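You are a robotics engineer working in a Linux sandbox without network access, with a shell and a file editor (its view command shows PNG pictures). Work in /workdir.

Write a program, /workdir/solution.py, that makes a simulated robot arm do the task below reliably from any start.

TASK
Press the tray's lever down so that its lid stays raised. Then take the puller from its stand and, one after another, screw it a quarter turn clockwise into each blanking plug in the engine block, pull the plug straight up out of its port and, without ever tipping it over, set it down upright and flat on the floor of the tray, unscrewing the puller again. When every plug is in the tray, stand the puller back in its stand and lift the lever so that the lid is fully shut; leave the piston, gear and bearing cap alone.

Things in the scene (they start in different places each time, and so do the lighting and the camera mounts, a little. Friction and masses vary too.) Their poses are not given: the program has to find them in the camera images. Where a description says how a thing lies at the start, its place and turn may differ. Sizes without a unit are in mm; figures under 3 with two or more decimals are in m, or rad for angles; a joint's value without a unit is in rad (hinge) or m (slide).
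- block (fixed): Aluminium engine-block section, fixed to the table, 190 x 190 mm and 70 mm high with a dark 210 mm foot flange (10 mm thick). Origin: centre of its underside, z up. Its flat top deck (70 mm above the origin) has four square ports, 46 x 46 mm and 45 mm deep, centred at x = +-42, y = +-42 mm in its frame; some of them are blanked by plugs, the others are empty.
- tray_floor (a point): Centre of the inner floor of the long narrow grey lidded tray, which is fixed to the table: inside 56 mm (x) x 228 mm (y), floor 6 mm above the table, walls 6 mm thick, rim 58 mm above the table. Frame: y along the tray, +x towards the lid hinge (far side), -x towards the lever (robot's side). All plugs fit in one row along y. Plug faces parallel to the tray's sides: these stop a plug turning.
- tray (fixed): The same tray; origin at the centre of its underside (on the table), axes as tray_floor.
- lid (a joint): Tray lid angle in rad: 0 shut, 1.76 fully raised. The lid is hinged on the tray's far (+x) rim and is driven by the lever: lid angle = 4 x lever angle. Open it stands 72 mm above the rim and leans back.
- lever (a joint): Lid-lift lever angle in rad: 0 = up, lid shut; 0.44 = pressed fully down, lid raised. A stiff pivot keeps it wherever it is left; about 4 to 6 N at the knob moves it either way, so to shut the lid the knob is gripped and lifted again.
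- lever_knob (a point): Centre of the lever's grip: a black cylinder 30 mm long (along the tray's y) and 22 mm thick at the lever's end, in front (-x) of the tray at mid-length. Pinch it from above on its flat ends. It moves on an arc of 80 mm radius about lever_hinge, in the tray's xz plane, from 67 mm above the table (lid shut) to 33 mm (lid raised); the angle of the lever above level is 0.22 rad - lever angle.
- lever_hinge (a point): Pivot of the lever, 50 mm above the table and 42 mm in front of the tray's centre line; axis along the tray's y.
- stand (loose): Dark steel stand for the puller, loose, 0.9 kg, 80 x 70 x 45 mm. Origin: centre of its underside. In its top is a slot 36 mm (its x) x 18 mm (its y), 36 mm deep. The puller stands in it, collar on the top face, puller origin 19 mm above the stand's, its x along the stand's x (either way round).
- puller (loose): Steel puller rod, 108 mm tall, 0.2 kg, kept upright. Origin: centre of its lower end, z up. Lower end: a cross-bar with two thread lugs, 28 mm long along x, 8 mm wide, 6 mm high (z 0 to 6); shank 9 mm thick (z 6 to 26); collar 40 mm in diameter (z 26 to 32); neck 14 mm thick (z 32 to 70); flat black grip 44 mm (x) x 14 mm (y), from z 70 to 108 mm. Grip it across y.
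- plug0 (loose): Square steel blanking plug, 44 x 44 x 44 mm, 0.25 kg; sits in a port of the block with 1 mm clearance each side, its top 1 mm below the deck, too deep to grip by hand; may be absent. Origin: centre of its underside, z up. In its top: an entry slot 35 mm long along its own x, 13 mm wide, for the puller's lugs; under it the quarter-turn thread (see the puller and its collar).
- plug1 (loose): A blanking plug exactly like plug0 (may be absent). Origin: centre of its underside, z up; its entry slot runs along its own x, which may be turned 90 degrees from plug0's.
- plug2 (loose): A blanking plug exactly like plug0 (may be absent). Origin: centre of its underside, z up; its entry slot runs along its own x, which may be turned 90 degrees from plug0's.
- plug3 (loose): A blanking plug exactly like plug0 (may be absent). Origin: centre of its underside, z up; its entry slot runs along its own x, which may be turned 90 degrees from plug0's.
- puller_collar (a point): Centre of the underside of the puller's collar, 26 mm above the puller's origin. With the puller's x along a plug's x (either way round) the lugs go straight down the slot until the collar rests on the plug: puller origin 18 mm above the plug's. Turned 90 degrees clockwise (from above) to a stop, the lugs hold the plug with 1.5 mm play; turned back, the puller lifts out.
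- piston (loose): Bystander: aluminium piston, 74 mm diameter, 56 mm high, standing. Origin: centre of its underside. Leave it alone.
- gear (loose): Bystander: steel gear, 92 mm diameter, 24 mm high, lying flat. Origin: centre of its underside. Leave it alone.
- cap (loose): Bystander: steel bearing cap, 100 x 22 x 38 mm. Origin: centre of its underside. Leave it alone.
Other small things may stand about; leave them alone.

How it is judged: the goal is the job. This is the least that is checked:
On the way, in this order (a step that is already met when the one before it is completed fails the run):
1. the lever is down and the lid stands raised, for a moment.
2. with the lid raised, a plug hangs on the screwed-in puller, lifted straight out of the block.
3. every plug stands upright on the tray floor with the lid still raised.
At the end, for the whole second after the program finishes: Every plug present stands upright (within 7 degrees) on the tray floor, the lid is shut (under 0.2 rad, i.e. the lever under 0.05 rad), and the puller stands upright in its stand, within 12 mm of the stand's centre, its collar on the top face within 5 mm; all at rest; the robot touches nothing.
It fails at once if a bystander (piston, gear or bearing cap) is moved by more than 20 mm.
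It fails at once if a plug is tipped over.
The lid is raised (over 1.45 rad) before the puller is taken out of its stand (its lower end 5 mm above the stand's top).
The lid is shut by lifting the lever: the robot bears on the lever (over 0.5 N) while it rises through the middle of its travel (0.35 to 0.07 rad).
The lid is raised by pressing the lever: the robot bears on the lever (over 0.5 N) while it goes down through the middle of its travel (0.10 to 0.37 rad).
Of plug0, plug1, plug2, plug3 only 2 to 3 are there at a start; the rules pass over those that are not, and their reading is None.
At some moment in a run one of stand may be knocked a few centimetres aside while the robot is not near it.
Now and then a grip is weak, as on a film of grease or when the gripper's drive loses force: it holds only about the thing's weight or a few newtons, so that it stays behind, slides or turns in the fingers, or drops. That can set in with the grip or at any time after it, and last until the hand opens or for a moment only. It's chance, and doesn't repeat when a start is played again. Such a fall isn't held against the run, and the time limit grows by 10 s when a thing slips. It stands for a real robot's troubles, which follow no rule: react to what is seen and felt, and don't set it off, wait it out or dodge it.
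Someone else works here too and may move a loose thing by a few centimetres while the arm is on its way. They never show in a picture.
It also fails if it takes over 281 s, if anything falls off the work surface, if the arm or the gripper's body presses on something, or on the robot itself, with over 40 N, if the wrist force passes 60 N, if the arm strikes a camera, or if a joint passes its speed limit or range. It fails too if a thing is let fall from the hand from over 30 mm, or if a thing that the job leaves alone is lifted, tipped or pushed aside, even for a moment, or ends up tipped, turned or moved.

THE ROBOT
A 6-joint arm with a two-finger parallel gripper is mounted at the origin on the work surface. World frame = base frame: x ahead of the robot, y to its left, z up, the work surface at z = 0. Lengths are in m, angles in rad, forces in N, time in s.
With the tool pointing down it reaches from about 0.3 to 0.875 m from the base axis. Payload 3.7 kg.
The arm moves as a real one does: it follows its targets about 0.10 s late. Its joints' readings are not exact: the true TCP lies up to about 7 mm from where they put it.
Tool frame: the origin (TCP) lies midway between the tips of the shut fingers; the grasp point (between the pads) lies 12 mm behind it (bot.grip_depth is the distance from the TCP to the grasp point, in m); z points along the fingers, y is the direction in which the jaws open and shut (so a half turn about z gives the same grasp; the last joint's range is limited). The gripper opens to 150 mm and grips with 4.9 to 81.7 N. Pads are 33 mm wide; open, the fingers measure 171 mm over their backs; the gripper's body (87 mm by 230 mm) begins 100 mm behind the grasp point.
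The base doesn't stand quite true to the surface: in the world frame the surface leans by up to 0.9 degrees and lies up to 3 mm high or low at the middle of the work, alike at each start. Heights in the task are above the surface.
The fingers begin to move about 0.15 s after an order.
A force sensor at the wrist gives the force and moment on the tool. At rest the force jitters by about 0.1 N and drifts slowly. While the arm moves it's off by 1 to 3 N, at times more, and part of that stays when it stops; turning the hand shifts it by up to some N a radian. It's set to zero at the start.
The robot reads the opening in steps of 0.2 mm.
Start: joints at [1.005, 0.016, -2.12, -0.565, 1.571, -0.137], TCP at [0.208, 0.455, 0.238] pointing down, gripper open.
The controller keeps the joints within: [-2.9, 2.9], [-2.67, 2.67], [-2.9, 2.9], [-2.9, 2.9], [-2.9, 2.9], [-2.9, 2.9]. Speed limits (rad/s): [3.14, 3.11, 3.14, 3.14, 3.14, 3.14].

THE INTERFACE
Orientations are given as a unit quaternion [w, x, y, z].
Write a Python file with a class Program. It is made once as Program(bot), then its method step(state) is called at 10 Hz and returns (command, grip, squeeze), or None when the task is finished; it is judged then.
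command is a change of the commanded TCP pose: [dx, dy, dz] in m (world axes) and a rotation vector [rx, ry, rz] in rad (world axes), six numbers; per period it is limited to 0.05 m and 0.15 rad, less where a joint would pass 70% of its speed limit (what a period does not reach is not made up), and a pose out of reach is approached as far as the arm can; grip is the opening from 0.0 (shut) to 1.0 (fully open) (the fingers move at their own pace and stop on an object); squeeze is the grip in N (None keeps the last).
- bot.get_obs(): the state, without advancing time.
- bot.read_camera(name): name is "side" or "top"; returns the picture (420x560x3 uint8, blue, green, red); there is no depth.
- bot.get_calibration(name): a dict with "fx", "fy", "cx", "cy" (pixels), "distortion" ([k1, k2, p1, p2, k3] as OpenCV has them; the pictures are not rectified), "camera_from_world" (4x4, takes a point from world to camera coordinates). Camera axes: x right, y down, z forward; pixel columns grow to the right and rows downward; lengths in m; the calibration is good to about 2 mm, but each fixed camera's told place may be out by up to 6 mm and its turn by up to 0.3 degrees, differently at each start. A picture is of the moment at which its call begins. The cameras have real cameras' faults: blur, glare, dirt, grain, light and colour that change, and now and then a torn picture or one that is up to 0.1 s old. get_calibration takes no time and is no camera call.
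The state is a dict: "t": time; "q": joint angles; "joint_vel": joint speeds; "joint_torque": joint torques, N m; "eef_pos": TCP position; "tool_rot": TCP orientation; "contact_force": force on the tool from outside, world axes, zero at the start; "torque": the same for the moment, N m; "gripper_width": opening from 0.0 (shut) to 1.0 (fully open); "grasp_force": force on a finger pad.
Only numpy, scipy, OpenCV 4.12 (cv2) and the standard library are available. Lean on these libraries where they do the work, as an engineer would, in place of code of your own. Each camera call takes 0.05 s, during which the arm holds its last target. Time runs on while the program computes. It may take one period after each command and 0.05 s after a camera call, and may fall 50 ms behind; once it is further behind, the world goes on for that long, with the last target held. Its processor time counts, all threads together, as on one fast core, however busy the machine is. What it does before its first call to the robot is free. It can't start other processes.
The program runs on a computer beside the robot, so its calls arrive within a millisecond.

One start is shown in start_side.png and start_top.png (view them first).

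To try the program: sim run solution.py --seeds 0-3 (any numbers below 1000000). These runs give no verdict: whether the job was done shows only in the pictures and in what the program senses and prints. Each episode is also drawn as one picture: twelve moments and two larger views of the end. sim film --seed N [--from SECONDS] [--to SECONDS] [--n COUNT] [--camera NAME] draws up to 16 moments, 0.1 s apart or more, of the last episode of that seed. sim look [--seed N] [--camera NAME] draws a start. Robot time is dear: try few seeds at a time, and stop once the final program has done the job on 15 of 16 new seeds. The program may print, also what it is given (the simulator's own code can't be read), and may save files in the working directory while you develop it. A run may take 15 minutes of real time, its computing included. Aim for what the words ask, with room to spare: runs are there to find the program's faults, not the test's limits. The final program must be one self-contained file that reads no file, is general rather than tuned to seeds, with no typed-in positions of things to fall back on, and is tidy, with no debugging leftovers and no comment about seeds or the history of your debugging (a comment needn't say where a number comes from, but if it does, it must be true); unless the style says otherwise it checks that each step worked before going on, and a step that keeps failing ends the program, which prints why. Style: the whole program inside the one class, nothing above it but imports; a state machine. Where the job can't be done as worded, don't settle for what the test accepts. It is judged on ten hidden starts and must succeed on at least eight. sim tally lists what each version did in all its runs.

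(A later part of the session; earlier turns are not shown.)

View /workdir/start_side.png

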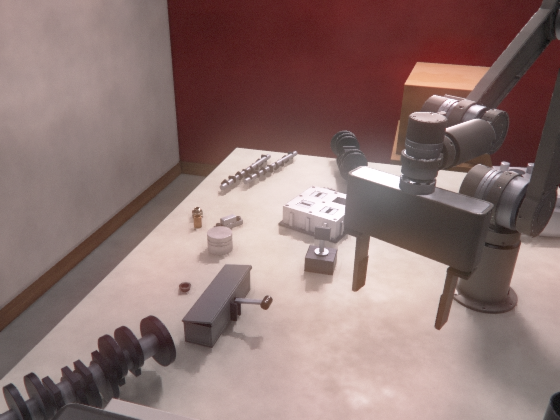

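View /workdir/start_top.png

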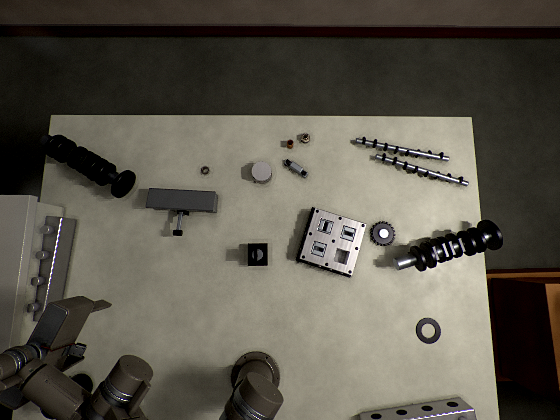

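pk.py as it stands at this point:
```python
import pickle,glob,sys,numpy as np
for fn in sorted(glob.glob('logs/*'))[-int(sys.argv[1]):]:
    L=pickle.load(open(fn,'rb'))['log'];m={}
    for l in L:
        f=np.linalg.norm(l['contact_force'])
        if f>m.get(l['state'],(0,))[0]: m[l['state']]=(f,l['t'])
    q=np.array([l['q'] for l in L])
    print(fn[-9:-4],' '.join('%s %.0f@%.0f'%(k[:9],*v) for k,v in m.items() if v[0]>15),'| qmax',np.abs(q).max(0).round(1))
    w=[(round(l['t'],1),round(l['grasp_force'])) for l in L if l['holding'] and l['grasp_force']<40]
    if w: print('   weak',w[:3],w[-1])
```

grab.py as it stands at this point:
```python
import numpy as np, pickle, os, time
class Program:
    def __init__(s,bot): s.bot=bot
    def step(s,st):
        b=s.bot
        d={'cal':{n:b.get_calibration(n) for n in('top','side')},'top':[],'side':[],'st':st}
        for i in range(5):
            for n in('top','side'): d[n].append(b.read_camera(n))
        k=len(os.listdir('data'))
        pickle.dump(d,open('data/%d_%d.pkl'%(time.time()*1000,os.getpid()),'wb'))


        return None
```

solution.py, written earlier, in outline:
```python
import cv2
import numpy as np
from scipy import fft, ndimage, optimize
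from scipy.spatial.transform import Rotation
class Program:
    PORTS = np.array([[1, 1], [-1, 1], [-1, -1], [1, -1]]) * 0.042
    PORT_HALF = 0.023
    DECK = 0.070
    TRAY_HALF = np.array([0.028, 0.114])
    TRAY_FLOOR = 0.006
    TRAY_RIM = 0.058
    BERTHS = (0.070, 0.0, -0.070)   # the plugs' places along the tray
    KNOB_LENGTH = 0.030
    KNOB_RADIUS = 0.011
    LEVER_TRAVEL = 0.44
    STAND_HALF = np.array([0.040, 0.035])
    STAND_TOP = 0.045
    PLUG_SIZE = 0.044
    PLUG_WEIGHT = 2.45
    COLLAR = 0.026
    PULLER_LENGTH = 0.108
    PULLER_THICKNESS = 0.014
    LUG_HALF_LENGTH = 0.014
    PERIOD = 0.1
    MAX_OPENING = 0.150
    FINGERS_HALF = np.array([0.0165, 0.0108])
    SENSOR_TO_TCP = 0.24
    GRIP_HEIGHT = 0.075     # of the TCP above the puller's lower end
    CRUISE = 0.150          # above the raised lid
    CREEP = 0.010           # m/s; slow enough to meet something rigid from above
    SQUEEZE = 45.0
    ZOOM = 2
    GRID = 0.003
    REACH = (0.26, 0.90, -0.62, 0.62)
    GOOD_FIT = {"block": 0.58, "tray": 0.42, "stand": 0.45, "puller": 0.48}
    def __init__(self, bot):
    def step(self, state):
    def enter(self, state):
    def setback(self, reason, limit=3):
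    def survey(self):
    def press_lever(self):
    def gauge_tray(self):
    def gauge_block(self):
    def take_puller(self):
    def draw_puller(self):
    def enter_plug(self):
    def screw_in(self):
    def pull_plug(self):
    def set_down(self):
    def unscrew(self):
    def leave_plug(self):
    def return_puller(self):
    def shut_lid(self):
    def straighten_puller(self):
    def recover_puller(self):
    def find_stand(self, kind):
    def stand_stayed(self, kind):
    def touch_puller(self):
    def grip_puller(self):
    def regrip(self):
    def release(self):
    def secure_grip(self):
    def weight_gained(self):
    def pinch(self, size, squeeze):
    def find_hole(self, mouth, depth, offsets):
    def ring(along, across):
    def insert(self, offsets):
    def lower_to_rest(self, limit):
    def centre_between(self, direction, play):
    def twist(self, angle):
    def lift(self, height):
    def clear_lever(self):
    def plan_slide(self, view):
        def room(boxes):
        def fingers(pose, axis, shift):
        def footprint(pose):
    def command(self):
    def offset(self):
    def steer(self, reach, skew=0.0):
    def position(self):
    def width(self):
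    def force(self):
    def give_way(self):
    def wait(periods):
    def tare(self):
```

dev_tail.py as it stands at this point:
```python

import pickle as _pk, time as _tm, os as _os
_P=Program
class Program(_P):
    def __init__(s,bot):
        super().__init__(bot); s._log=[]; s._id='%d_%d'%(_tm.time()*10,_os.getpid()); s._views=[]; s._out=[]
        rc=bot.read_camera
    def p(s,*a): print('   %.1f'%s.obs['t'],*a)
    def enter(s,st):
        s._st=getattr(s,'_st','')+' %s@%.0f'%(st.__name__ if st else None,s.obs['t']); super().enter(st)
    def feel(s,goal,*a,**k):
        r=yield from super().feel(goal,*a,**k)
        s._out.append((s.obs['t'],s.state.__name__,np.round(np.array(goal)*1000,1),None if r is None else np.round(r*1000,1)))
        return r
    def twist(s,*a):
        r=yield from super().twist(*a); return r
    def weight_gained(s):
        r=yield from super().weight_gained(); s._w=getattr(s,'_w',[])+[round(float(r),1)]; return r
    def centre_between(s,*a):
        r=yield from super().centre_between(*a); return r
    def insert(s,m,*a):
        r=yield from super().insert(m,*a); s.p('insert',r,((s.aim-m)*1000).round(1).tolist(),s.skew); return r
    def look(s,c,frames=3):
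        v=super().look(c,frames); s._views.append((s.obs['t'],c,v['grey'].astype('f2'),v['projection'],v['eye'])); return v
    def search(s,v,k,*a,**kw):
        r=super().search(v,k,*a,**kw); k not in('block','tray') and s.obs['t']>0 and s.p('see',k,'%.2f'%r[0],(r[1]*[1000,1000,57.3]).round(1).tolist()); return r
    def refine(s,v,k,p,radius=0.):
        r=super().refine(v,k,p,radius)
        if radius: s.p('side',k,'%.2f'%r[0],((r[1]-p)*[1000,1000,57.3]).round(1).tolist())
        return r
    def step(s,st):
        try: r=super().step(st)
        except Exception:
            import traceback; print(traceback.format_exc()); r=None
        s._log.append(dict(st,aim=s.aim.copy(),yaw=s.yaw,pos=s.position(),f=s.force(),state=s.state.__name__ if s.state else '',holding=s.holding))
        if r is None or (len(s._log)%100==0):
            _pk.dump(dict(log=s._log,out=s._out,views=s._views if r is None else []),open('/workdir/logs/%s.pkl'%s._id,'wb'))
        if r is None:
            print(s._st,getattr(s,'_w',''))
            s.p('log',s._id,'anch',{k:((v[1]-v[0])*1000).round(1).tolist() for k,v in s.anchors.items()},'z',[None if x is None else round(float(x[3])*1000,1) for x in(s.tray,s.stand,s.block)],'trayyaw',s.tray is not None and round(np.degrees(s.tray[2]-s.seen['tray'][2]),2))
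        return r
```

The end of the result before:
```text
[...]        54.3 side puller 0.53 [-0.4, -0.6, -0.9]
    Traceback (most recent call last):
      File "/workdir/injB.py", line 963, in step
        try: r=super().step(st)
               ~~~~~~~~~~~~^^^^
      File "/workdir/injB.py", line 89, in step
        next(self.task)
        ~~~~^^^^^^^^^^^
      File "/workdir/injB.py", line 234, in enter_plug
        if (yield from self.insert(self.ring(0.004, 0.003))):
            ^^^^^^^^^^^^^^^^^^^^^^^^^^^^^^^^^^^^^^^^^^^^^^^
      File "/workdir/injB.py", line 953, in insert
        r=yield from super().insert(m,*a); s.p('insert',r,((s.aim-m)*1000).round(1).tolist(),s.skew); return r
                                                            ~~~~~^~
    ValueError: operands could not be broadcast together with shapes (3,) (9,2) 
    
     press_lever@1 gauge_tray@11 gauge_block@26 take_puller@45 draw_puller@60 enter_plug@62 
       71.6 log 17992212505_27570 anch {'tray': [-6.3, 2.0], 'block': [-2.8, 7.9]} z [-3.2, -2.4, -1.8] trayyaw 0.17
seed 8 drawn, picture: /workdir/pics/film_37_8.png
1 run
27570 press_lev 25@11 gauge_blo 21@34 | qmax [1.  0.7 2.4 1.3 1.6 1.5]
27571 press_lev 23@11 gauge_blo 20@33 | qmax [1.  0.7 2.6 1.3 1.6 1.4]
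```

```bash
cd /workdir; wc -l solution.py; for f in dev_tail.py injA.py injB.py; do sed -i 's/((s.aim-m)\*1000)/((s.aim-s.rest)*1000)/' $f; done
(sim run injA.py --seeds 7 > a.txt &  sim run injB.py --seeds 8 > b.txt; wait); cat a.txt b.txt; python3 pk.py 2
```

```text
931 solution.py
seed 7: ran (181.91 s, 1.81 s of it while the program computed)
  peaks (forces smoothed over 0.04 s; joint_speed as a share of its limit): {'wrist_N': 23.29, 'joint_speed': 0.52}; upsets: ['stand knocked at 13.7 s']
  printed:
       1.2 side puller 0.63 [5.7, 2.6, 1.8]
       47.5 see puller 0.70 [429.9, -2.6, -16.7]
       53.1 side puller 0.62 [0.1, 0.2, 0.1]
       70.3 insert True [0.0, 0.0, 0.2] 0.0
       73.2 INJECT pull
    75 s: the puller slipped out of the fingers; trying again
       95.8 INJECT tray
    97 s: the grip on the puller is unsound; gripping afresh
       115.9 insert True [0.0, 0.0, -0.2] 0.0
       118.5 INJECT pull2
    132 s: the grip on the puller is unsound; gripping afresh
       140.7 see stand 0.79 [429.8, -2.8, -16.4]
       143.8 side stand 0.66 [0.2, -0.5, -0.5]
       154.2 insert True [0.0, 0.0, -0.0] 0.005
       156.8 see puller 0.71 [429.3, -2.5, -16.6]
       166.6 INJECT lever
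    170 s: the lever did not come up to its stop; trying again
       170.3 see puller 0.72 [429.9, -2.9, -16.8]
    Done: 2 plugs in the tray, puller in its stand, lid shut
     press_lever@1 gauge_tray@11 gauge_block@26 take_puller@44 draw_puller@58 enter_plug@60 screw_in@70 pull_plug@73 recover_puller@75 pull_plug@84 set_down@87 unscrew@97 leave_plug@103 enter_plug@105 screw_in@116 pull_plug@118 set_down@122 unscrew@132 leave_plug@137 return_puller@140 shut_lid@155 shut_lid@170 None@181 [2.5, -2.0, 2.6, -2.4]
       180.6 log 17992213691_29131 anch {'tray': [-2.1, 1.3], 'block': [-2.3, 6.3]} z [-3.5, -2.7, -1.6] trayyaw -0.57
seed 7 drawn, picture: /workdir/pics/film_39_7.png
1 run
seed 8: ran (246.94 s, 1.34 s of it while the program computed)
  peaks (forces smoothed over 0.04 s; joint_speed as a share of its limit): {'wrist_N': 25.32, 'joint_speed': 0.57}; upsets: ['stand knocked at 27.4 s']
  printed:
       0.9 side puller 0.65 [-3.2, -10.1, 0.7]
       48.6 see puller 0.70 [496.6, 64.3, -6.3]
       54.1 side puller 0.54 [-0.4, -2.8, -1.8]
       71.4 insert True [0.0, 0.0, 0.5] 0.0
       92.5 INJECT leave
    94 s: the puller slipped out of the fingers; trying again
       110.6 INJECT skew
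       119.1 pushed None [-7.62902794e-03 -8.36987322e+00 -2.21808817e+00]
       141.4 insert False [2.7, -4.2, 29.2] 0.0
    141 s: the lugs cannot find the plug's slot; trying again
       164.8 insert True [0.0, 0.0, 0.1] 0.0
    165 s: the grip on the puller is unsound; gripping afresh
       191.9 see stand 0.79 [496.2, 64.3, -6.2]
       194.6 side stand 0.53 [0.2, -2.5, -1.0]
       198.5 INJECT stand
       199.6 insert False [0.0, 0.0, 17.7] 0.0
    200 s: the lugs cannot find the stand's slot; trying again
       202.1 see stand 0.78 [496.4, 64.3, -6.4]
       220.6 see stand 0.79 [496.4, 64.3, -6.2]
       223.2 side stand 0.53 [-0.1, -2.6, -1.4]
       229.9 insert True [0.0, 0.0, 0.6] 0.0
       232.4 see puller 0.70 [496.5, 64.5, -6.0]
    Done: 2 plugs in the tray, puller in its stand, lid shut
     press_lever@1 gauge_tray@11 gauge_block@26 take_puller@44 draw_puller@59 enter_plug@61 screw_in@71 pull_plug@74 set_down@77 unscrew@89 leave_plug@91 enter_plug@94 recover_puller@94 leave_plug@104 enter_plug@107 enter_plug@120 straighten_puller@141 enter_plug@156 screw_in@165 pull_plug@170 set_down@173 unscrew@185 leave_plug@187 return_puller@190 straighten_puller@202 return_puller@216 shut_lid@230 None@246 [2.8, -2.4, -2.5, 2.7, -2.0]
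       245.6 log 17992213690_29134 anch {'tray': [-6.3, 2.0], 'block': [-2.8, 7.9]} z [-3.1, -2.4, -1.8] trayyaw 0.17
seed 8 drawn, picture: /workdir/pics/film_40_8.png
1 run
29134 press_lev 25@11 gauge_blo 21@33 enter_plu 18@165 set_down 16@184 shut_lid 26@244 | qmax [1.  0.7 2.4 1.4 1.6 2.2]
   weak [(92.7, 0), (92.8, 0), (92.9, 0)] (199.1, 0)
29131 press_lev 22@11 gauge_blo 22@33 return_pu 21@154 shut_lid 23@179 | qmax [1.  0.7 2.6 1.3 1.6 2. ]
   weak [(73.4, 0), (73.5, 0), (73.6, 0)] (119.3, 0)
```

```bash
cd /workdir; sim run grab.py --seeds 100-139 >/dev/null; cat > tv2.py <<'E'
import pickle,cv2,numpy as np,glob
from solution import Program
class B:
    def get_calibration(s,n): return s.d['cal'][n]
    def read_camera(s,n): s.i=getattr(s,'i',0)+1; return s.d[n][s.i%5]
T=[]
for s,fn in enumerate(sorted(glob.glob('data/1799*'))):
    b=B();b.d=pickle.load(open(fn,'rb'));p=Program(b);p.obs={'t':0}
    g=p.survey()
    try:
        while 1: next(g)
    except StopIteration as e: n=e.value.__name__
    v=p.look('top',5)
    if not p.seen: print(s,'FAIL');T.append(cv2.resize(b.d['top'][0][130:300,110:420],(372,204)));continue
    f=lambda x:(x*[1000,1000,57.3]).round().tolist()
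    gp=p.gap(p.box(p.seen['stand'],p.STAND_HALF),p.lever_room())
    im=cv2.cvtColor(np.clip(v['grey']**2-10,0,255).astype('u1'),cv2.COLOR_GRAY2BGR);sc=[]
    for k,kk in(('block','block'),('tray','tray'),('puller','stand')):
        po=p.seen[kk];sc.append(round(float(p.scorer(v,k,po)(po)),2))
        for u in p.project(v,p.place(po,p.model(k,np.append(p.local(po,v['eye']),v['eye'][2]))[:,:3])): cv2.circle(im,(int(round(u[0])),int(round(u[1]))),1,(0,0,255),-1)
    cs=[max(p.slot_contrast(v,np.append(c,p.seen['block'][2]+a),.07) for a in(0,np.pi/2)) for c in p.place(p.seen['block'],p.PORTS)]
    print(s,n,sc,f(p.seen['block']),f(p.seen['tray']),f(p.seen['stand']),f(p.side_shift),np.round(np.float64(cs),2).tolist(),'%.0f'%(gp*1000),p.plan_slide(v) if gp<0 else '')
    T.append(cv2.resize(im[260:600,220:840],(372,204),interpolation=cv2.INTER_AREA))
cv2.imwrite('z.png',np.vstack([np.hstack(T[i:i+5]) for i in range(0,40,5)]))
E
python3 tv2.py
```

View /workdir/z.png

```bash
cd /workdir; sed -n 1,560p solution.py
```

```text
0 press_lever [0.83, 0.63, 0.66] [536.0, -331.0, -18.0] [490.0, 283.0, 6.0] [508.0, 12.0, -21.0] [4.0, 12.0, 1.0] [2.84, 2.71, 2.65, -0.09] 184 
1 press_lever [0.82, 0.59, 0.75] [448.0, -322.0, 3.0] [463.0, 289.0, -5.0] [565.0, -124.0, 8.0] [-3.0, -6.0, 3.0] [-0.08, -0.08, 0.97, 2.48] 360 
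2 press_lever [0.8, 0.55, 0.69] [473.0, -350.0, -18.0] [587.0, 354.0, 8.0] [484.0, 75.0, 14.0] [2.0, -10.0, 0.0] [2.04, 0.82, 0.02, 0.04] 185 
3 press_lever [0.81, 0.65, 0.68] [618.0, -255.0, -1.0] [567.0, 307.0, 3.0] [468.0, 108.0, 30.0] [-2.0, -18.0, 1.0] [-0.09, 1.22, 2.33, -0.14] 107 
4 press_lever [0.78, 0.66, 0.61] [629.0, -251.0, 4.0] [604.0, 333.0, 6.0] [571.0, 8.0, -13.0] [-12.0, -12.0, 1.0] [1.12, -0.1, 2.39, -0.07] 234 
5 press_lever [0.82, 0.7, 0.66] [522.0, -204.0, 0.0] [480.0, 336.0, -8.0] [436.0, 92.0, 4.0] [4.0, -3.0, 0.0] [-0.05, -0.1, 2.79, 1.34] 176 
6 press_lever [0.81, 0.57, 0.7] [621.0, -102.0, -3.0] [611.0, 288.0, 2.0] [513.0, 126.0, 33.0] [2.0, -6.0, -2.0] [2.48, -0.1, 2.76, -0.07] 70 
7 press_lever [0.82, 0.62, 0.7] [512.0, -313.0, -7.0] [633.0, 166.0, 9.0] [449.0, 76.0, 7.0] [-0.0, 9.0, 0.0] [1.51, 3.55, 1.34, -0.11] 4 
8 press_lever [0.8, 0.67, 0.69] [596.0, -275.0, -11.0] [517.0, 225.0, 7.0] [440.0, -68.0, -31.0] [4.0, 11.0, -1.0] [-0.06, 1.15, 1.38, 1.49] 192 
9 press_lever [0.78, 0.62, 0.72] [615.0, -123.0, 9.0] [504.0, 315.0, 4.0] [570.0, 94.0, 52.0] [13.0, 17.0, -16.0] [2.47, 1.22, 1.57, -0.05] 157 
10 press_lever [0.81, 0.61, 0.73] [478.0, -336.0, -18.0] [470.0, 338.0, -3.0] [426.0, 62.0, 11.0] [-2.0, 19.0, -0.0] [-0.13, 1.06, 1.86, 1.26] 200 
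11 press_lever [0.81, 0.64, 0.72] [447.0, -302.0, -12.0] [560.0, 298.0, 10.0] [538.0, -35.0, -21.0] [7.0, 2.0, 1.0] [2.58, -0.17, 2.94, 2.74] 236 
12 press_lever [0.79, 0.62, 0.7] [600.0, -203.0, -7.0] [607.0, 147.0, 1.0] [455.0, -10.0, 16.0] [-1.0, -21.0, -1.0] [-0.06, -0.11, 2.25, 2.33] 73 
13 press_lever [0.82, 0.65, 0.76] [555.0, -313.0, 2.0] [514.0, 220.0, -6.0] [559.0, 4.0, 34.0] [-0.0, -4.0, -0.0] [-0.09, -0.1, 1.92, 3.21] 167 
14 press_lever [0.79, 0.7, 0.74] [484.0, -272.0, 8.0] [479.0, 303.0, -3.0] [429.0, -93.0, -5.0] [4.0, 3.0, 2.0] [2.13, -0.13, 2.01, 2.13] 324 
15 press_lever [0.77, 0.61, 0.55] [482.0, -180.0, 18.0] [512.0, 372.0, -8.0] [597.0, 94.0, -3.0] [3.0, -4.0, -0.0] [0.64, -0.06, 1.22, -0.08] 202 
16 press_lever [0.78, 0.65, 0.74] [506.0, -306.0, -16.0] [493.0, 325.0, -8.0] [610.0, -120.0, -29.0] [-5.0, 1.0, -5.0] [-0.12, 2.96, 2.29, -0.11] 339 
17 press_lever [0.77, 0.58, 0.71] [497.0, -322.0, 2.0] [578.0, 210.0, -10.0] [492.0, -24.0, -36.0] [3.0, -10.0, -3.0] [0.6, 0.65, -0.06, 0.31] 158 
18 press_lever [0.8, 0.64, 0.59] [546.0, -195.0, -11.0] [652.0, 139.0, -4.0] [446.0, 126.0, 8.0] [3.0, -7.0, -2.0] [1.63, 1.8, 2.86, -0.05] 12 
19 press_lever [0.82, 0.62, 0.77] [477.0, -277.0, -20.0] [549.0, 336.0, 6.0] [588.0, -86.0, 0.0] [-6.0, 11.0, 0.0] [1.21, -0.17, -0.21, 3.46] 347 
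20 press_lever [0.82, 0.59, 0.71] [624.0, -222.0, 5.0] [459.0, 366.0, 4.0] [589.0, 50.0, -14.0] [5.0, 5.0, 1.0] [-0.1, 2.8, 2.44, -0.1] 241 
21 press_lever [0.77, 0.61, 0.64] [483.0, -296.0, -5.0] [659.0, 139.0, 5.0] [441.0, 81.0, -21.0] [12.0, 10.0, 2.0] [-0.16, 1.72, -0.12, 1.63] 20 
22 press_lever [0.8, 0.58, 0.67] [573.0, -230.0, -5.0] [540.0, 337.0, 9.0] [534.0, 21.0, 16.0] [7.0, -16.0, -0.0] [2.37, -0.12, 2.01, 1.97] 235 
23 press_lever [0.7, 0.69, 0.7] [459.0, -269.0, -13.0] [596.0, 224.0, 1.0] [473.0, 58.0, 30.0] [-5.0, -9.0, -1.0] [-0.04, 0.33, -0.1, 0.67] 76 
24 press_lever [0.81, 0.62, 0.71] [647.0, -168.0, 15.0] [602.0, 330.0, -0.0] [531.0, 88.0, 28.0] [-21.0, 7.0, -1.0] [3.02, -0.1, 3.32, -0.18] 155 
25 press_lever [0.78, 0.68, 0.7] [580.0, -288.0, 10.0] [540.0, 367.0, 2.0] [534.0, 11.0, -24.0] [3.0, -5.0, -1.0] [1.43, -0.1, 1.45, 3.12] 269 
26 press_lever [0.8, 0.59, 0.64] [458.0, -322.0, -14.0] [426.0, 309.0, -8.0] [614.0, 120.0, 17.0] [1.0, -4.0, -1.0] [2.19, 1.05, -0.01, -0.01] 202 
27 press_lever [0.73, 0.63, 0.65] [464.0, -195.0, 21.0] [564.0, 333.0, 6.0] [480.0, 17.0, 2.0] [-2.0, -13.0, 0.0] [0.82, 1.23, -0.07, 1.03] 229 
28 press_lever [0.83, 0.53, 0.74] [636.0, -197.0, 3.0] [514.0, 318.0, 0.0] [508.0, 39.0, 27.0] [-1.0, 5.0, -2.0] [-0.05, 2.91, 2.04, -0.19] 196 
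29 press_lever [0.78, 0.72, 0.6] [537.0, -324.0, -14.0] [527.0, 292.0, -5.0] [419.0, 52.0, -11.0] [-1.0, -5.0, 0.0] [-0.17, 1.97, 2.08, 1.87] 172 
30 press_lever [0.79, 0.6, 0.69] [514.0, -332.0, -3.0] [479.0, 356.0, 9.0] [462.0, -33.0, -38.0] [-1.0, -8.0, -1.0] [-0.09, 1.23, 1.14, 1.61] 291 
31 press_lever [0.8, 0.57, 0.7] [516.0, -198.0, -15.0] [598.0, 209.0, 8.0] [507.0, 36.0, -27.0] [-2.0, -2.0, 0.0] [-0.03, 2.65, -0.06, 2.95] 70 
32 press_lever [0.76, 0.7, 0.66] [621.0, -166.0, 16.0] [497.0, 334.0, 7.0] [560.0, 111.0, -9.0] [-9.0, -12.0, -1.0] [-0.17, 1.99, 1.87, 1.89] 146 
33 press_lever [0.82, 0.72, 0.64] [599.0, -198.0, 12.0] [583.0, 195.0, 0.0] [443.0, 85.0, 1.0] [-3.0, 5.0, 2.0] [2.85, 2.95, 2.48, -0.06] 36 
34 press_lever [0.81, 0.67, 0.69] [545.0, -241.0, 4.0] [608.0, 221.0, -0.0] [452.0, 126.0, 35.0] [-3.0, 4.0, -2.0] [2.72, -0.1, 2.3, -0.04] 6 
35 press_lever [0.79, 0.68, 0.65] [600.0, -262.0, 15.0] [549.0, 304.0, 7.0] [636.0, 80.0, -9.0] [-5.0, 9.0, 0.0] [-0.14, 2.0, -0.09, 2.1] 151 
36 press_lever [0.84, 0.57, 0.76] [434.0, -257.0, -10.0] [560.0, 361.0, -2.0] [515.0, -81.0, -5.0] [-9.0, 7.0, 2.0] [1.28, 3.45, -0.08, 2.92] 368 
37 press_lever [0.81, 0.67, 0.69] [578.0, -192.0, 9.0] [604.0, 290.0, -7.0] [412.0, 118.0, 1.0] [9.0, -15.0, -0.0] [0.88, 2.19, -0.07, 2.99] 116 
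38 press_lever [0.81, 0.68, 0.72] [540.0, -335.0, 3.0] [576.0, 287.0, 10.0] [576.0, -64.0, -20.0] [-0.0, -0.0, -1.0] [2.17, -0.15, 2.09, 2.27] 258 
39 press_lever [0.81, 0.66, 0.68] [480.0, -161.0, -10.0] [462.0, 367.0, 10.0] [449.0, 70.0, -32.0] [-7.0, 4.0, -3.0] [1.95, 2.07, 1.96, -0.12] 200
```

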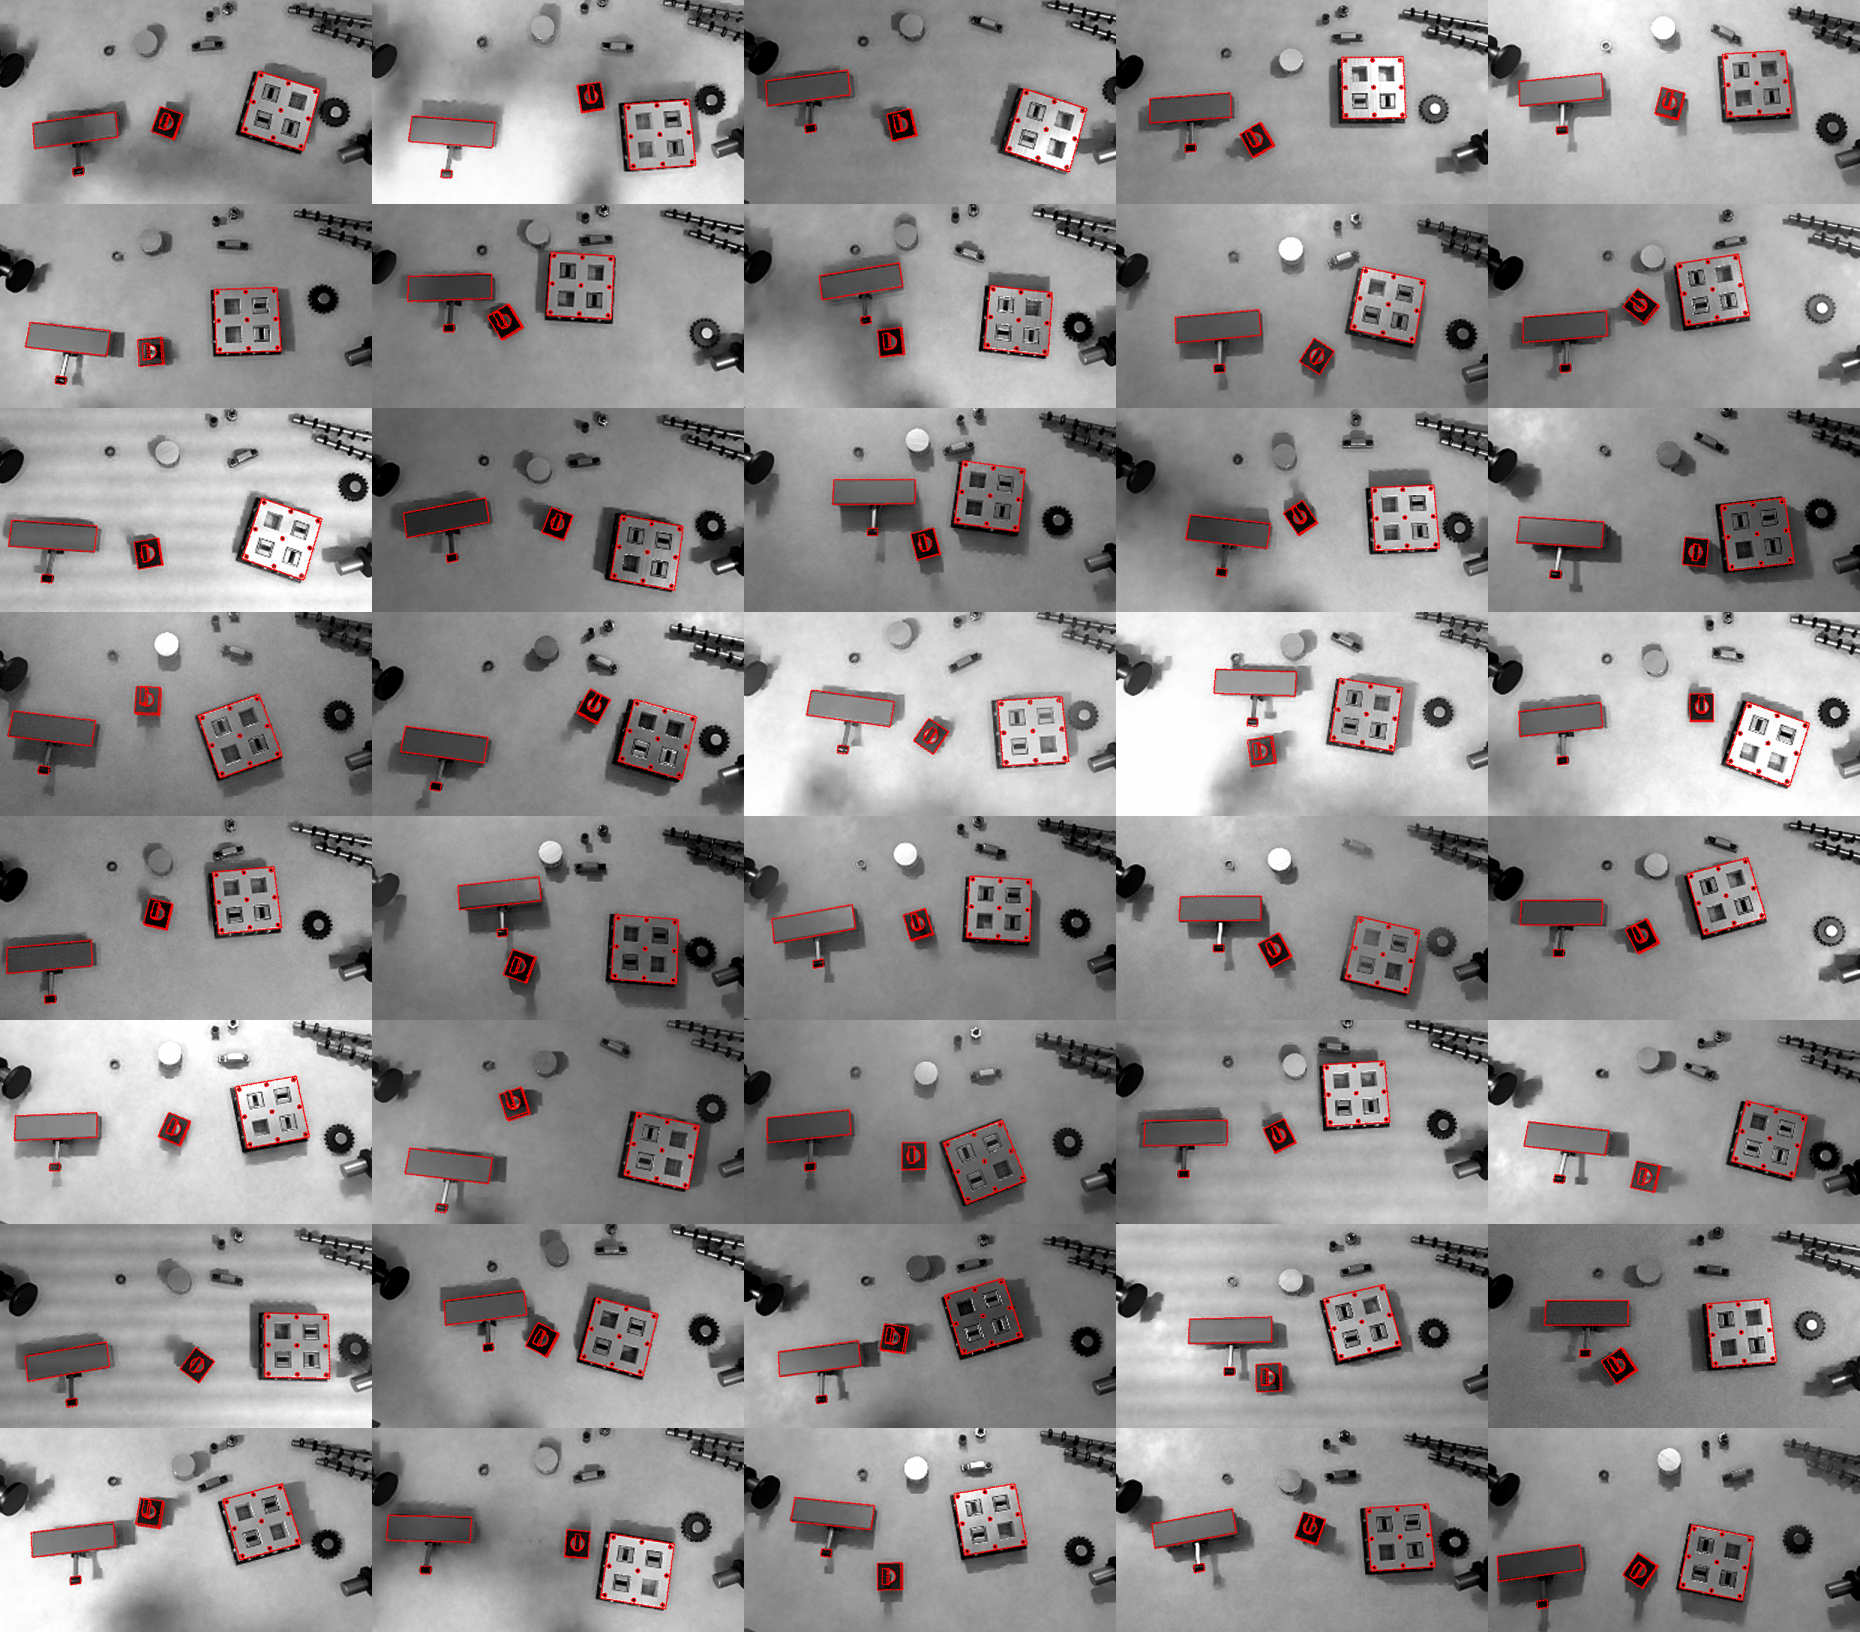

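```text
import cv2
import numpy as np
from scipy import fft, ndimage, optimize
from scipy.spatial.transform import Rotation


class Program:
    """Moves the blanking plugs from the engine block into the lidded tray.

    A state machine: each state is a generator that yields one command per period and
    returns the next state. The top camera finds the things to about a centimetre; the
    tray, the block and the puller are then gauged by touch, in the arm's own readings.
    A pose is (x, y, yaw) or (x, y, yaw, height of the table there). Units: m, rad, N.
    """

    # The things
    PORTS = np.array([[1, 1], [-1, 1], [-1, -1], [1, -1]]) * 0.042
    PORT_HALF = 0.023
    DECK = 0.070
    TRAY_HALF = np.array([0.028, 0.114])
    TRAY_FLOOR = 0.006
    TRAY_RIM = 0.058
    BERTHS = (0.070, 0.0, -0.070)   # the plugs' places along the tray
    KNOB_LENGTH = 0.030
    KNOB_RADIUS = 0.011
    LEVER_TRAVEL = 0.44
    STAND_HALF = np.array([0.040, 0.035])
    STAND_TOP = 0.045
    PLUG_SIZE = 0.044
    PLUG_WEIGHT = 2.45
    COLLAR = 0.026
    PULLER_LENGTH = 0.108
    PULLER_THICKNESS = 0.014
    LUG_HALF_LENGTH = 0.014

    # The robot
    PERIOD = 0.1
    MAX_OPENING = 0.150
    FINGERS_HALF = np.array([0.0165, 0.0108])
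    SENSOR_TO_TCP = 0.24
    GRIP_HEIGHT = 0.075     # of the TCP above the puller's lower end
    CRUISE = 0.150          # above the raised lid
    CREEP = 0.010           # m/s; slow enough to meet something rigid from above
    SQUEEZE = 45.0

    # Vision
    ZOOM = 2
    GRID = 0.003
    REACH = (0.26, 0.90, -0.62, 0.62)
    GOOD_FIT = {"block": 0.58, "tray": 0.42, "stand": 0.45, "puller": 0.48}

    def __init__(self, bot):
        self.bot = bot
        self.obs = None
        self.wrenches = []
        self.zero = np.zeros(6)
        self.sent = self.sent_rotation = self.aim = self.yaw = None
        self.reach = self.skew = 0.0    # the steered point: below the TCP, and along the tool's x
        self.opening, self.squeeze = self.MAX_OPENING, self.SQUEEZE
        self.tries = {}
        self.anchors = {}           # name: (xy as the top camera sees it, xy as the arm feels it)
        self.seen = {}              # name: pose as the top camera sees it
        self.side_shift = None      # the side camera's idea of the stand minus the top camera's
        self.tray = self.block = self.stand = None
        self.table = 0.0
        self.knob_top = -np.inf
        self.todo = []              # (port, yaw of its plug's slot in the block's frame)
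        self.empty_port = None
        self.stowed = 0
        self.unladen = 0.0          # the vertical force that weights are counted from
        self.doubted = None         # the stand's pose when the side camera last disagreed
        self.holding = self.slid = False
        self.rest = None            # the puller's lower end where it last stood, or is about to
        self.resume = None          # the state to go on with after gripping it there afresh
        self.state = self.survey
        self.task = self.state()

    def step(self, state):
        self.obs = state
        self.wrenches = self.wrenches[-2:] + [np.concatenate([state["contact_force"], state["torque"]])]
        if self.sent is None:
            self.sent = np.array(state["eef_pos"])
            self.sent_rotation = Rotation.from_quat(state["tool_rot"], scalar_first=True)
            self.aim, self.yaw = self.sent.copy(), self.sent_rotation.as_euler("xyz")[2]
        if self.holding and self.width() < self.PULLER_THICKNESS / 2:
            self.enter(self.recover_puller)
        while self.state is not None:
            try:
                next(self.task)
                return self.command(), self.opening / self.MAX_OPENING, self.squeeze
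            except StopIteration as done:
                self.enter(done.value)
            except RuntimeError as reason:
                print(f"Stopped in {self.state.__name__} at {state['t']:.0f} s: {reason}")
                self.enter(None)
        return None

    def enter(self, state):
        self.state = state
        self.task = state() if state else None

    def setback(self, reason, limit=3):
        """Counts a failed try; ends the program when the same thing keeps failing."""
        self.tries[reason] = self.tries.get(reason, 0) + 1
        if self.tries[reason] > limit:
            raise RuntimeError(f"{reason}, {self.tries[reason]} times")
        print(f"{self.obs['t']:.0f} s: {reason}; trying again")

    # ------------------------------------------------------------------ states

    def survey(self):
        """Finds the block and its plugs, the tray, and the puller in its stand."""
        top, side = self.look("top", 5), self.look("side")
        fits = {"block": self.search(top, "block", self.REACH)}
        taken = [(fits["block"][1], (0.105, 0.105))]
        fits.update({kind: self.search(top, kind, self.REACH, taken) for kind in ("tray", "puller")})
        yield
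        missing = [kind for kind, (score, _) in fits.items() if score < self.GOOD_FIT[kind]]
        if missing:
            self.setback(f"cannot see the {' or '.join(missing)}", 6)
            return self.survey
        self.seen = {"block": fits["block"][1], "tray": fits["tray"][1], "stand": fits["puller"][1]}
        self.side_shift = self.refine(side, "puller", self.seen["stand"], 0.018)[1] - self.seen["stand"]
        self.todo = self.plugs_in_block(top)
        if not 2 <= len(self.todo) <= 3:
            self.setback("cannot make out two or three plugs", 6)
            return self.survey
        self.empty_port = min(set(range(len(self.PORTS))) - {port for port, _ in self.todo},
                              key=lambda i: sum(np.linalg.norm(self.PORTS[i] - self.PORTS[j]) for j, _ in self.todo))
        self.tray = np.append(self.seen["tray"], 0.0)
        return self.press_lever

    def press_lever(self):
        """Pushes the knob down to its stop with the shut fingers."""
        yield from self.clear_lever()
        up, down = (self.knob(angle) + [0, 0, self.KNOB_RADIUS] for angle in (0, self.LEVER_TRAVEL))
        self.opening = 0.0
        yield from self.travel(up + [0, 0, 0.018], self.tray[2])
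        met = yield from self.feel(down - [0, 0, 0.014], self.CREEP, 2.0)
        stop = None
        if met is not None:
            self.knob_top = max(self.knob_top, met[2])
            stop = yield from self.feel(down - [0, 0, 0.014], self.CREEP, 12.0, tare=False, comply=True)
        if stop is None or self.knob_top - stop[2] < 0.85 * (up[2] - down[2]):
            self.setback("the lever did not go down to its stop")
            yield from self.find_stand("puller")
            return self.press_lever
        self.tray[3] = self.table = self.tray[3] + stop[2] - down[2]
        return self.gauge_tray

    def gauge_tray(self):
        """Touches the inside of the tray's front wall, at both ends, and of one end wall."""
        depth, span = self.TRAY_RIM - 0.012, 0.075
        yaw = self.nearest(self.tray[2] + np.pi / 2, self.yaw + 0.1, np.pi)
        front, end = self.TRAY_HALF - self.FINGERS_HALF[::-1]
        yield from self.travel(self.place(self.tray, (0, -span, self.TRAY_RIM + 0.010)), yaw)
        if (yield from self.feel(self.place(self.tray, (0, -span, depth)), self.CREEP, 4.0)) is not None:
            self.setback("the fingers cannot get into the tray")
            return self.press_lever
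        x, y = self.axes(self.tray[2])
        first = yield from self.touch(-x, 0.036)
        yield from self.move(self.aim + 0.008 * x + 2 * span * y)
        second = yield from self.touch(-x, 0.020)
        yield from self.move(self.aim + 0.006 * x)
        third = yield from self.touch(y, 0.045)
        yield from self.move(self.aim - 0.006 * y)
        if first is None or second is None or third is None:
            self.setback("a wall of the tray is not where it was seen")
            return self.gauge_tray
        along = second - first
        self.tray[2] = np.arctan2(-along[0], along[1])
        x, y = self.axes(self.tray[2])
        self.tray[:2] = ((first @ x + front) * x + (third @ y - end) * y)[:2]
        self.anchors["tray"] = self.seen["tray"][:2], self.tray[:2]
        return self.gauge_block

    def gauge_block(self):
        """Touches the deck, and the four walls of an empty port."""
        self.block = self.felt(self.seen["block"])
        yaw = self.nearest(self.block[2], self.azimuth(self.block), np.pi / 2)
        deck = self.place(self.block, (0, 0, self.DECK))
        yield from self.travel(deck + [0, 0, 0.018], yaw)
        met = yield from self.feel(deck - [0, 0, 0.014], self.CREEP, 3.0)
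        if met is None:
            self.setback("the deck is not where it was seen")
            return self.gauge_block
        self.block[3] += met[2] - deck[2]
        yield from self.move(self.aim + [0, 0, 0.005])
        port = self.place(self.block, (*self.PORTS[self.empty_port], self.DECK))
        if (yield from self.find_hole(port, 0.010, self.ring(0.008, 0.012))) is None:
            self.setback("the fingers cannot find the empty port")
            return self.gauge_block
        centre = np.zeros(3)
        for direction, half in zip(self.axes(yaw), self.FINGERS_HALF):
            middle = yield from self.centre_between(direction, self.PORT_HALF - half)
            if middle is None:
                self.setback("the port's walls are not where they should be")
                return self.gauge_block
            centre += middle * direction
        self.anchors["block"] = self.place(self.seen["block"], self.PORTS[self.empty_port]), centre[:2]
        self.block[:3] = self.felt(self.seen["block"])[:3]
        self.table = (self.tray[3] + self.block[3]) / 2
        return self.take_puller

    def take_puller(self):
        """Grips the puller in its stand."""
        yield from self.find_stand("puller")
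        if not (yield from self.touch_puller()):
            return self.take_puller
        self.rest = self.place(self.stand, (0, 0, self.STAND_TOP - self.COLLAR))
        if (yield from self.grip_puller()):
            return self.draw_puller
        self.setback("the fingers missed the puller")
        return self.take_puller

    def draw_puller(self):
        """Lifts the puller out of its stand."""
        self.resume = self.draw_puller
        yield from self.secure_grip()
        if (yield from self.lift(self.COLLAR + 0.006)):
            return self.enter_plug
        self.setback("the puller sticks in its stand")
        yield from self.lower_to_rest(8.0)
        yield from self.release()
        return self.take_puller

    def enter_plug(self):
        """Lowers the lugs down the next plug's slot until the collar rests on it."""
        port, slot = self.todo[0]
        top = self.place(self.block, (*self.PORTS[port], self.DECK - 0.001))
        yield from self.cross(top, self.nearest(self.block[2] + slot, self.azimuth(top) + np.pi / 4, np.pi))
        self.rest, self.resume = top - [0, 0, self.COLLAR], self.screw_in
        yield from self.move(top + [0, 0, 0.028])
        if (yield from self.insert(self.ring(0.004, 0.003))):
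            return self.screw_in
        self.setback("the lugs cannot find the plug's slot")
        return self.straighten_puller

    def screw_in(self):
        """Turns the puller a quarter turn clockwise."""
        yield from self.secure_grip()
        start = self.yaw
        if (yield from self.twist(-np.pi / 2)):
            return self.pull_plug
        self.setback("the puller jammed before a quarter turn")
        yield from self.twist(start - self.yaw)
        yield from self.regrip()
        return self.screw_in

    def pull_plug(self):
        """Draws the plug straight up out of its port, and weighs it."""
        self.resume = self.pull_plug
        yield from self.secure_grip()
        if (yield from self.lift(self.PLUG_SIZE + 0.004)) and (yield from self.weight_gained()) > 0.4 * self.PLUG_WEIGHT:
            return self.set_down
        self.setback("the plug did not come out with the puller")
        met = yield from self.lower_to_rest(8.0)
        if met is not None and met[2] > self.rest[2] + self.COLLAR - 0.004:
            return self.enter_plug
        yield from self.regrip()
        return self.pull_plug

    def set_down(self):
        """Stands the plug on the tray's floor."""
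        below = self.PLUG_SIZE - self.COLLAR
        spot = self.place(self.tray, (0, self.BERTHS[self.stowed], self.TRAY_FLOOR + below))
        yaw = self.nearest(self.tray[2], self.azimuth(spot) - np.pi / 2, np.pi / 2)
        yield from self.cross(spot, yaw, self.CRUISE + below)
        self.rest, self.resume = spot.copy(), self.unscrew
        yield from self.move(spot + [0, 0, self.TRAY_RIM + 0.010])
        for shift in (0, 0.005, -0.005):
            yield from self.move((*(spot + shift * self.axes(self.tray[2])[0])[:2], self.aim[2]))
            yield from self.tare()
            self.unladen = self.zero[2]
            met = yield from self.lower_to_rest(5.5)
            if met is None:
                self.setback("no plug hangs on the puller")
                return self.enter_plug
            if met[2] < spot[2] + 0.035:
                self.rest[:2] = self.aim[:2]
                self.slid = abs(met[2] - spot[2]) > 0.004
                return self.unscrew
            yield from self.move(self.aim + [0, 0, 0.006])
        raise RuntimeError("the plug keeps catching on the tray's rim")

    def unscrew(self):
        """Turns the puller back a quarter turn."""
        yield from self.secure_grip()
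        goal = self.yaw + np.pi / 2
        while not (yield from self.twist(goal - self.yaw)):
            self.setback("the puller will not turn back")
            yield from self.regrip()
        self.todo.pop(0)
        self.stowed += 1
        return self.leave_plug

    def leave_plug(self):
        """Lifts the puller out of the plug, checking by weight that the plug stays."""
        self.resume = self.leave_plug
        yield from self.secure_grip()
        if (yield from self.lift(0.005)) and (yield from self.weight_gained()) < -0.4 * self.PLUG_WEIGHT:
            yield from self.lift(self.COLLAR)
            return self.enter_plug if self.todo else self.return_puller
        self.setback("the plug still hangs on the puller")
        yield from self.lower_to_rest(8.0)
        yield from self.twist(0.15)
        return self.leave_plug

    def return_puller(self):
        """Stands the puller in its stand and lets go of it."""
        view, block = (yield from self.find_stand("stand")), self.seen["block"]
        if self.stowed < len(self.BERTHS) and self.scorer(view, "block", block)(block) > self.GOOD_FIT["block"]:
            self.todo = self.plugs_in_block(view)
        if self.todo:
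            self.setback("a plug is still in the block")
            return self.enter_plug
        top = self.place(self.stand, (0, 0, self.STAND_TOP))
        yield from self.cross(top, self.nearest(self.stand[2], self.azimuth(top), np.pi))
        self.rest, self.resume = top - [0, 0, self.COLLAR], self.shut_lid
        yield from self.move(top + [0, 0, 0.028])
        if not (yield from self.stand_stayed("stand")):
            return self.return_puller
        if not (yield from self.insert(self.ring(0.005, 0.005)[:5])):
            before = self.seen["stand"]
            self.setback("the lugs cannot find the stand's slot")
            yield from self.find_stand("stand")
            moved = np.linalg.norm((self.seen["stand"] - before)[:2]) > 0.004
            return self.return_puller if moved else self.straighten_puller
        yield from self.release()
        return self.shut_lid

    def shut_lid(self):
        """Pinches the knob and lifts the lever to its stop."""
        yield from self.find_stand("puller")
        yield from self.clear_lever()
        low = self.knob(self.LEVER_TRAVEL) - [0, 0, 0.007]
        self.opening = self.KNOB_LENGTH + 0.018
        yield from self.travel(low + [0, 0, 0.028], self.nearest(self.tray[2], self.azimuth(low), np.pi))
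        stop = None
        if (yield from self.feel(low, self.CREEP, 3.0)) is None and (yield from self.pinch(self.KNOB_LENGTH, 20.0)):
            travel = self.knob(0)[2] - self.knob(self.LEVER_TRAVEL)[2]
            stop = yield from self.feel(self.aim + [0, 0, travel + 0.008], self.CREEP, 14.0, tare=False, comply=True)
        yield from self.open_to(self.KNOB_LENGTH + 0.018)
        yield from self.rise(self.CRUISE)
        if stop is None:
            self.setback("the lever did not come up to its stop")
            return self.shut_lid
        print(f"Done: {self.stowed} plugs in the tray, puller in its stand, lid shut")
        return None

    def straighten_puller(self):
        """Rights a puller that has turned in the fingers against a port's walls, and feels its length."""
        port = self.place(self.block, (*self.PORTS[self.empty_port], self.DECK))
        yaw = self.nearest(self.block[2], self.yaw, np.pi / 2)
        deck = self.place(self.block, (0, 0, self.DECK))
        yield from self.travel(deck + [0, 0, 0.035], yaw)
        met = yield from self.feel(deck - [0, 0, 0.025], self.CREEP, 3.0)
        if met is None:
            raise RuntimeError("the puller does not reach the deck")
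        self.steer(self.reach + met[2] - deck[2])
        yield from self.move(self.aim + [0, 0, 0.008])
        if (yield from self.find_hole(port, 0.012, [(x, 0) for x in (0, 0.014, -0.014, 0.028, -0.028)])) is None:
            raise RuntimeError("the puller is too far askew in the fingers")
        play = (self.PORT_HALF - self.LUG_HALF_LENGTH) * self.axes(yaw)[0]
        for side in (1, -1):
            yield from self.feel(port + side * play - [0, 0, 0.012], self.CREEP, 20.0, tare=False)
        yield from self.move(port - [0, 0, 0.012])
        return self.enter_plug if self.todo else self.return_puller

    def recover_puller(self):
        """Feels for a puller that has slipped out of the fingers, and grips it again if it stands."""
        self.holding = False
        self.setback("the puller slipped out of the fingers", 4)
        self.steer(0.0)
        top = self.rest + [0, 0, self.PULLER_LENGTH]
        perch = self.PLUG_SIZE + 0.005 if self.resume == self.pull_plug else 0.004   # a plug may land on the deck
        met = None
        if np.linalg.norm((self.aim - top)[:2]) < 0.02:
            yield from self.move((*top[:2], min(self.aim[2] + 0.004, top[2] + self.PLUG_SIZE + 0.015)))
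            met = yield from self.feel(top - [0, 0, 0.006], 0.8 * self.CREEP, 3.0)
        if met is None or met[2] > top[2] + perch:
            yield from self.rise(self.CRUISE)
            raise RuntimeError("the puller has fallen and does not stand where it can be gripped")
        self.rest[2] = met[2] - self.PULLER_LENGTH
        yield from self.move(self.aim + [0, 0, 0.004])
        if self.resume != self.shut_lid:
            yield from self.regrip()
        return self.resume

    # ------------------------------------------------------------------ skills

    def find_stand(self, kind):
        """Moves the hand out of the top camera's way and looks where the stand is now."""
        pose = self.seen["stand"]
        side = np.sign(self.tray[1] - pose[1])
        for offset in (0.22, 0.30, -0.26):
            if offset * side * (self.aim[1] - pose[1]) < offset ** 2:
                yield from self.travel((self.aim[0], pose[1] + offset * side, self.table + self.CRUISE), self.yaw)
            else:
                yield from self.rise(self.CRUISE)
            area = np.repeat(pose[:2], 2) + [-0.14, 0.14, -0.14, 0.14]
            view = self.look("top")
            score, found = self.search(view, kind, area, near=pose[2] if kind == "stand" else None)
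            yield
            if score > self.GOOD_FIT[kind]:
                self.seen["stand"] = found
                height = self.table if self.stand is None else self.stand[3]
                self.stand = np.append(self.felt(found)[:3], height)
                return view
        raise RuntimeError(f"cannot see the {kind}")

    def stand_stayed(self, kind):
        """Checks with the side camera, the hand close by, that the stand is where it was seen."""
        pose = self.seen["stand"]
        if self.doubted is not None and np.linalg.norm((pose - self.doubted)[:2]) < 0.003:
            return True     # the top camera has overruled the side camera about this place
        _, now = self.refine(self.look("side"), kind, pose + self.side_shift, 0.054)
        yield
        if np.linalg.norm((now - pose - self.side_shift)[:2]) < 0.008:
            return True
        self.doubted = pose
        self.setback("the stand seems to have moved", 5)
        return False

    def touch_puller(self):
        """Feels the top of the puller in its stand; tells whether it is there."""
        top = self.place(self.stand, (0, 0, self.STAND_TOP - self.COLLAR + self.PULLER_LENGTH))
        self.opening = 0.0
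        yield from self.travel(top + [0, 0, 0.016], self.nearest(self.stand[2], self.azimuth(top), np.pi))
        met = yield from self.feel(top - [0, 0, 0.014], 0.8 * self.CREEP, 3.0)
        if met is None:
            self.setback("the puller is not in its stand")
            return False
        self.stand[3] += met[2] - top[2]
        yield from self.move(self.aim + [0, 0, 0.005])
        return (yield from self.stand_stayed("puller"))

    def grip_puller(self):
        """Grips the puller whose lower end is at self.rest; tells whether it is in the hand."""
        self.holding = self.slid = False
        yield from self.open_to(self.PULLER_THICKNESS + 0.024)
        self.steer(self.GRIP_HEIGHT)
        yield from self.move((*self.rest[:2], self.aim[2]))
        past_top = self.rest + [0, 0, self.PULLER_LENGTH - self.GRIP_HEIGHT - 0.005]
        if self.aim[2] <= past_top[2] or (yield from self.feel(past_top, self.CREEP, 3.0)) is None:
            yield from self.move(self.rest)
            self.holding = yield from self.pinch(self.PULLER_THICKNESS, self.SQUEEZE)
        if not self.holding:
            yield from self.release()
        return self.holding

    def regrip(self):
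        """Lets the puller settle on its collar and grips it afresh."""
        while not (yield from self.grip_puller()):
            self.setback("the fingers missed the puller")

    def release(self):
        self.holding = False
        yield from self.open_to(self.PULLER_THICKNESS + 0.024)
        self.steer(0.0)

    def secure_grip(self):
        """Grips the resting puller afresh if it has slid or the pads' force has dropped."""
        for _ in range(2):
            if self.slid or self.obs["grasp_force"] < 0.9 * self.squeeze:
                print(f"{self.obs['t']:.0f} s: the grip on the puller is unsound; gripping afresh")
                yield from self.regrip()

    def weight_gained(self):
        yield from self.wait(3)
        return self.unladen - np.mean(self.wrenches, axis=0)[2]

    def pinch(self, size, squeeze):
        """Shuts gently, giving way sideways, then squeezes; tells whether the width is right."""
        yield from self.tare()
        self.squeeze = 6.0
        while self.opening > size - 0.004:
            self.opening -= 0.004 if self.opening > size + 0.016 else 0.002
            self.give_way()
            yield
        self.opening = 0.0
        for i in range(8):
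            self.squeeze = squeeze if i > 3 else self.squeeze
            self.give_way()
            yield
        return abs(self.width() - size) < 0.003

    def find_hole(self, mouth, depth, offsets):
        """Lowers the steered point into a hole, trying each offset along the tool's x and y."""
        for offset in offsets:
            spot = mouth + np.array(offset) @ self.axes(self.yaw)
            yield from self.move((*spot[:2], self.aim[2]))
            if (yield from self.feel(spot - [0, 0, depth], self.CREEP, 3.0, comply=True)) is None:
                return offset
            yield from self.move(self.aim + [0, 0, 0.003])
        return None

    @staticmethod
    def ring(along, across):
        steps = (0, 0), (1, 0), (-1, 0), (0, 1), (0, -1), (1, 1), (-1, 1), (1, -1), (-1, -1)
        return np.array(steps) * (along, across)

    def insert(self, offsets):
        """Lowers the puller into the slot at self.rest; tells whether its collar came to rest."""
        offset = yield from self.find_hole(self.rest + [0, 0, self.COLLAR], 0.008, offsets)
        if offset is None:
            return False
        self.steer(self.reach, self.skew - offset[0])
        self.unladen = self.zero[2]
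        met = yield from self.lower_to_rest(3.0)
        if met is None or met[2] > self.rest[2] + 0.012:
            return False
        self.rest[:2] = self.aim[:2]
        self.slid = abs(met[2] - self.rest[2]) > 0.003 or self.reach != self.GRIP_HEIGHT
        return True

    def lower_to_rest(self, limit):
        return (yield from self.feel((*self.aim[:2], self.rest[2] - 0.010), self.CREEP, limit, tare=False, comply=True))

    def centre_between(self, direction, play):
        """Touches two opposite walls; returns the middle's coordinate along direction."""
        first = yield from self.touch(direction, 2 * play + 0.003)
        if first is None:
            return None
        yield from self.move(self.aim - direction * (2 * play - 0.005))
        second = yield from self.touch(-direction, 0.009)
        if second is None:
            return None
        middle = (first + second) @ direction / 2
        yield from self.move(self.aim + direction * (middle - self.aim @ direction))
        return middle if abs((first - second) @ direction - 2 * play) < 0.003 else None

    def twist(self, angle):
        """Turns the puller about its axis; tells whether it turned freely."""
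        before = self.wrenches[-1][5]
        steps = int(abs(angle) / 0.07) + 1
        for _ in range(steps):
            if -np.sign(angle) * (self.wrenches[-1][5] - before) > 0.4:
                self.yaw -= 2 * angle / steps
                yield from self.wait(3)
                return False
            self.yaw += angle / steps
            self.give_way()
            yield
        yield from self.wait(2)
        return True

    def lift(self, height):
        """Draws the puller straight up; tells whether it came freely."""
        met = yield from self.feel(self.aim + [0, 0, height], 1.8 * self.CREEP, 15.0, tare=False, comply=True)
        return met is None

    def clear_lever(self):
        """Slides the stand away if it is in the way of the lever or the fingers on it."""
        while self.gap(self.box(self.seen["stand"], self.STAND_HALF), self.lever_room()) < 0:
            self.setback("the stand is in the lever's way", 4)
            yield from self.find_stand("puller")
            axis, shift, slide = self.plan_slide(self.look("top"))
            yield
            if (yield from self.touch_puller()):
```

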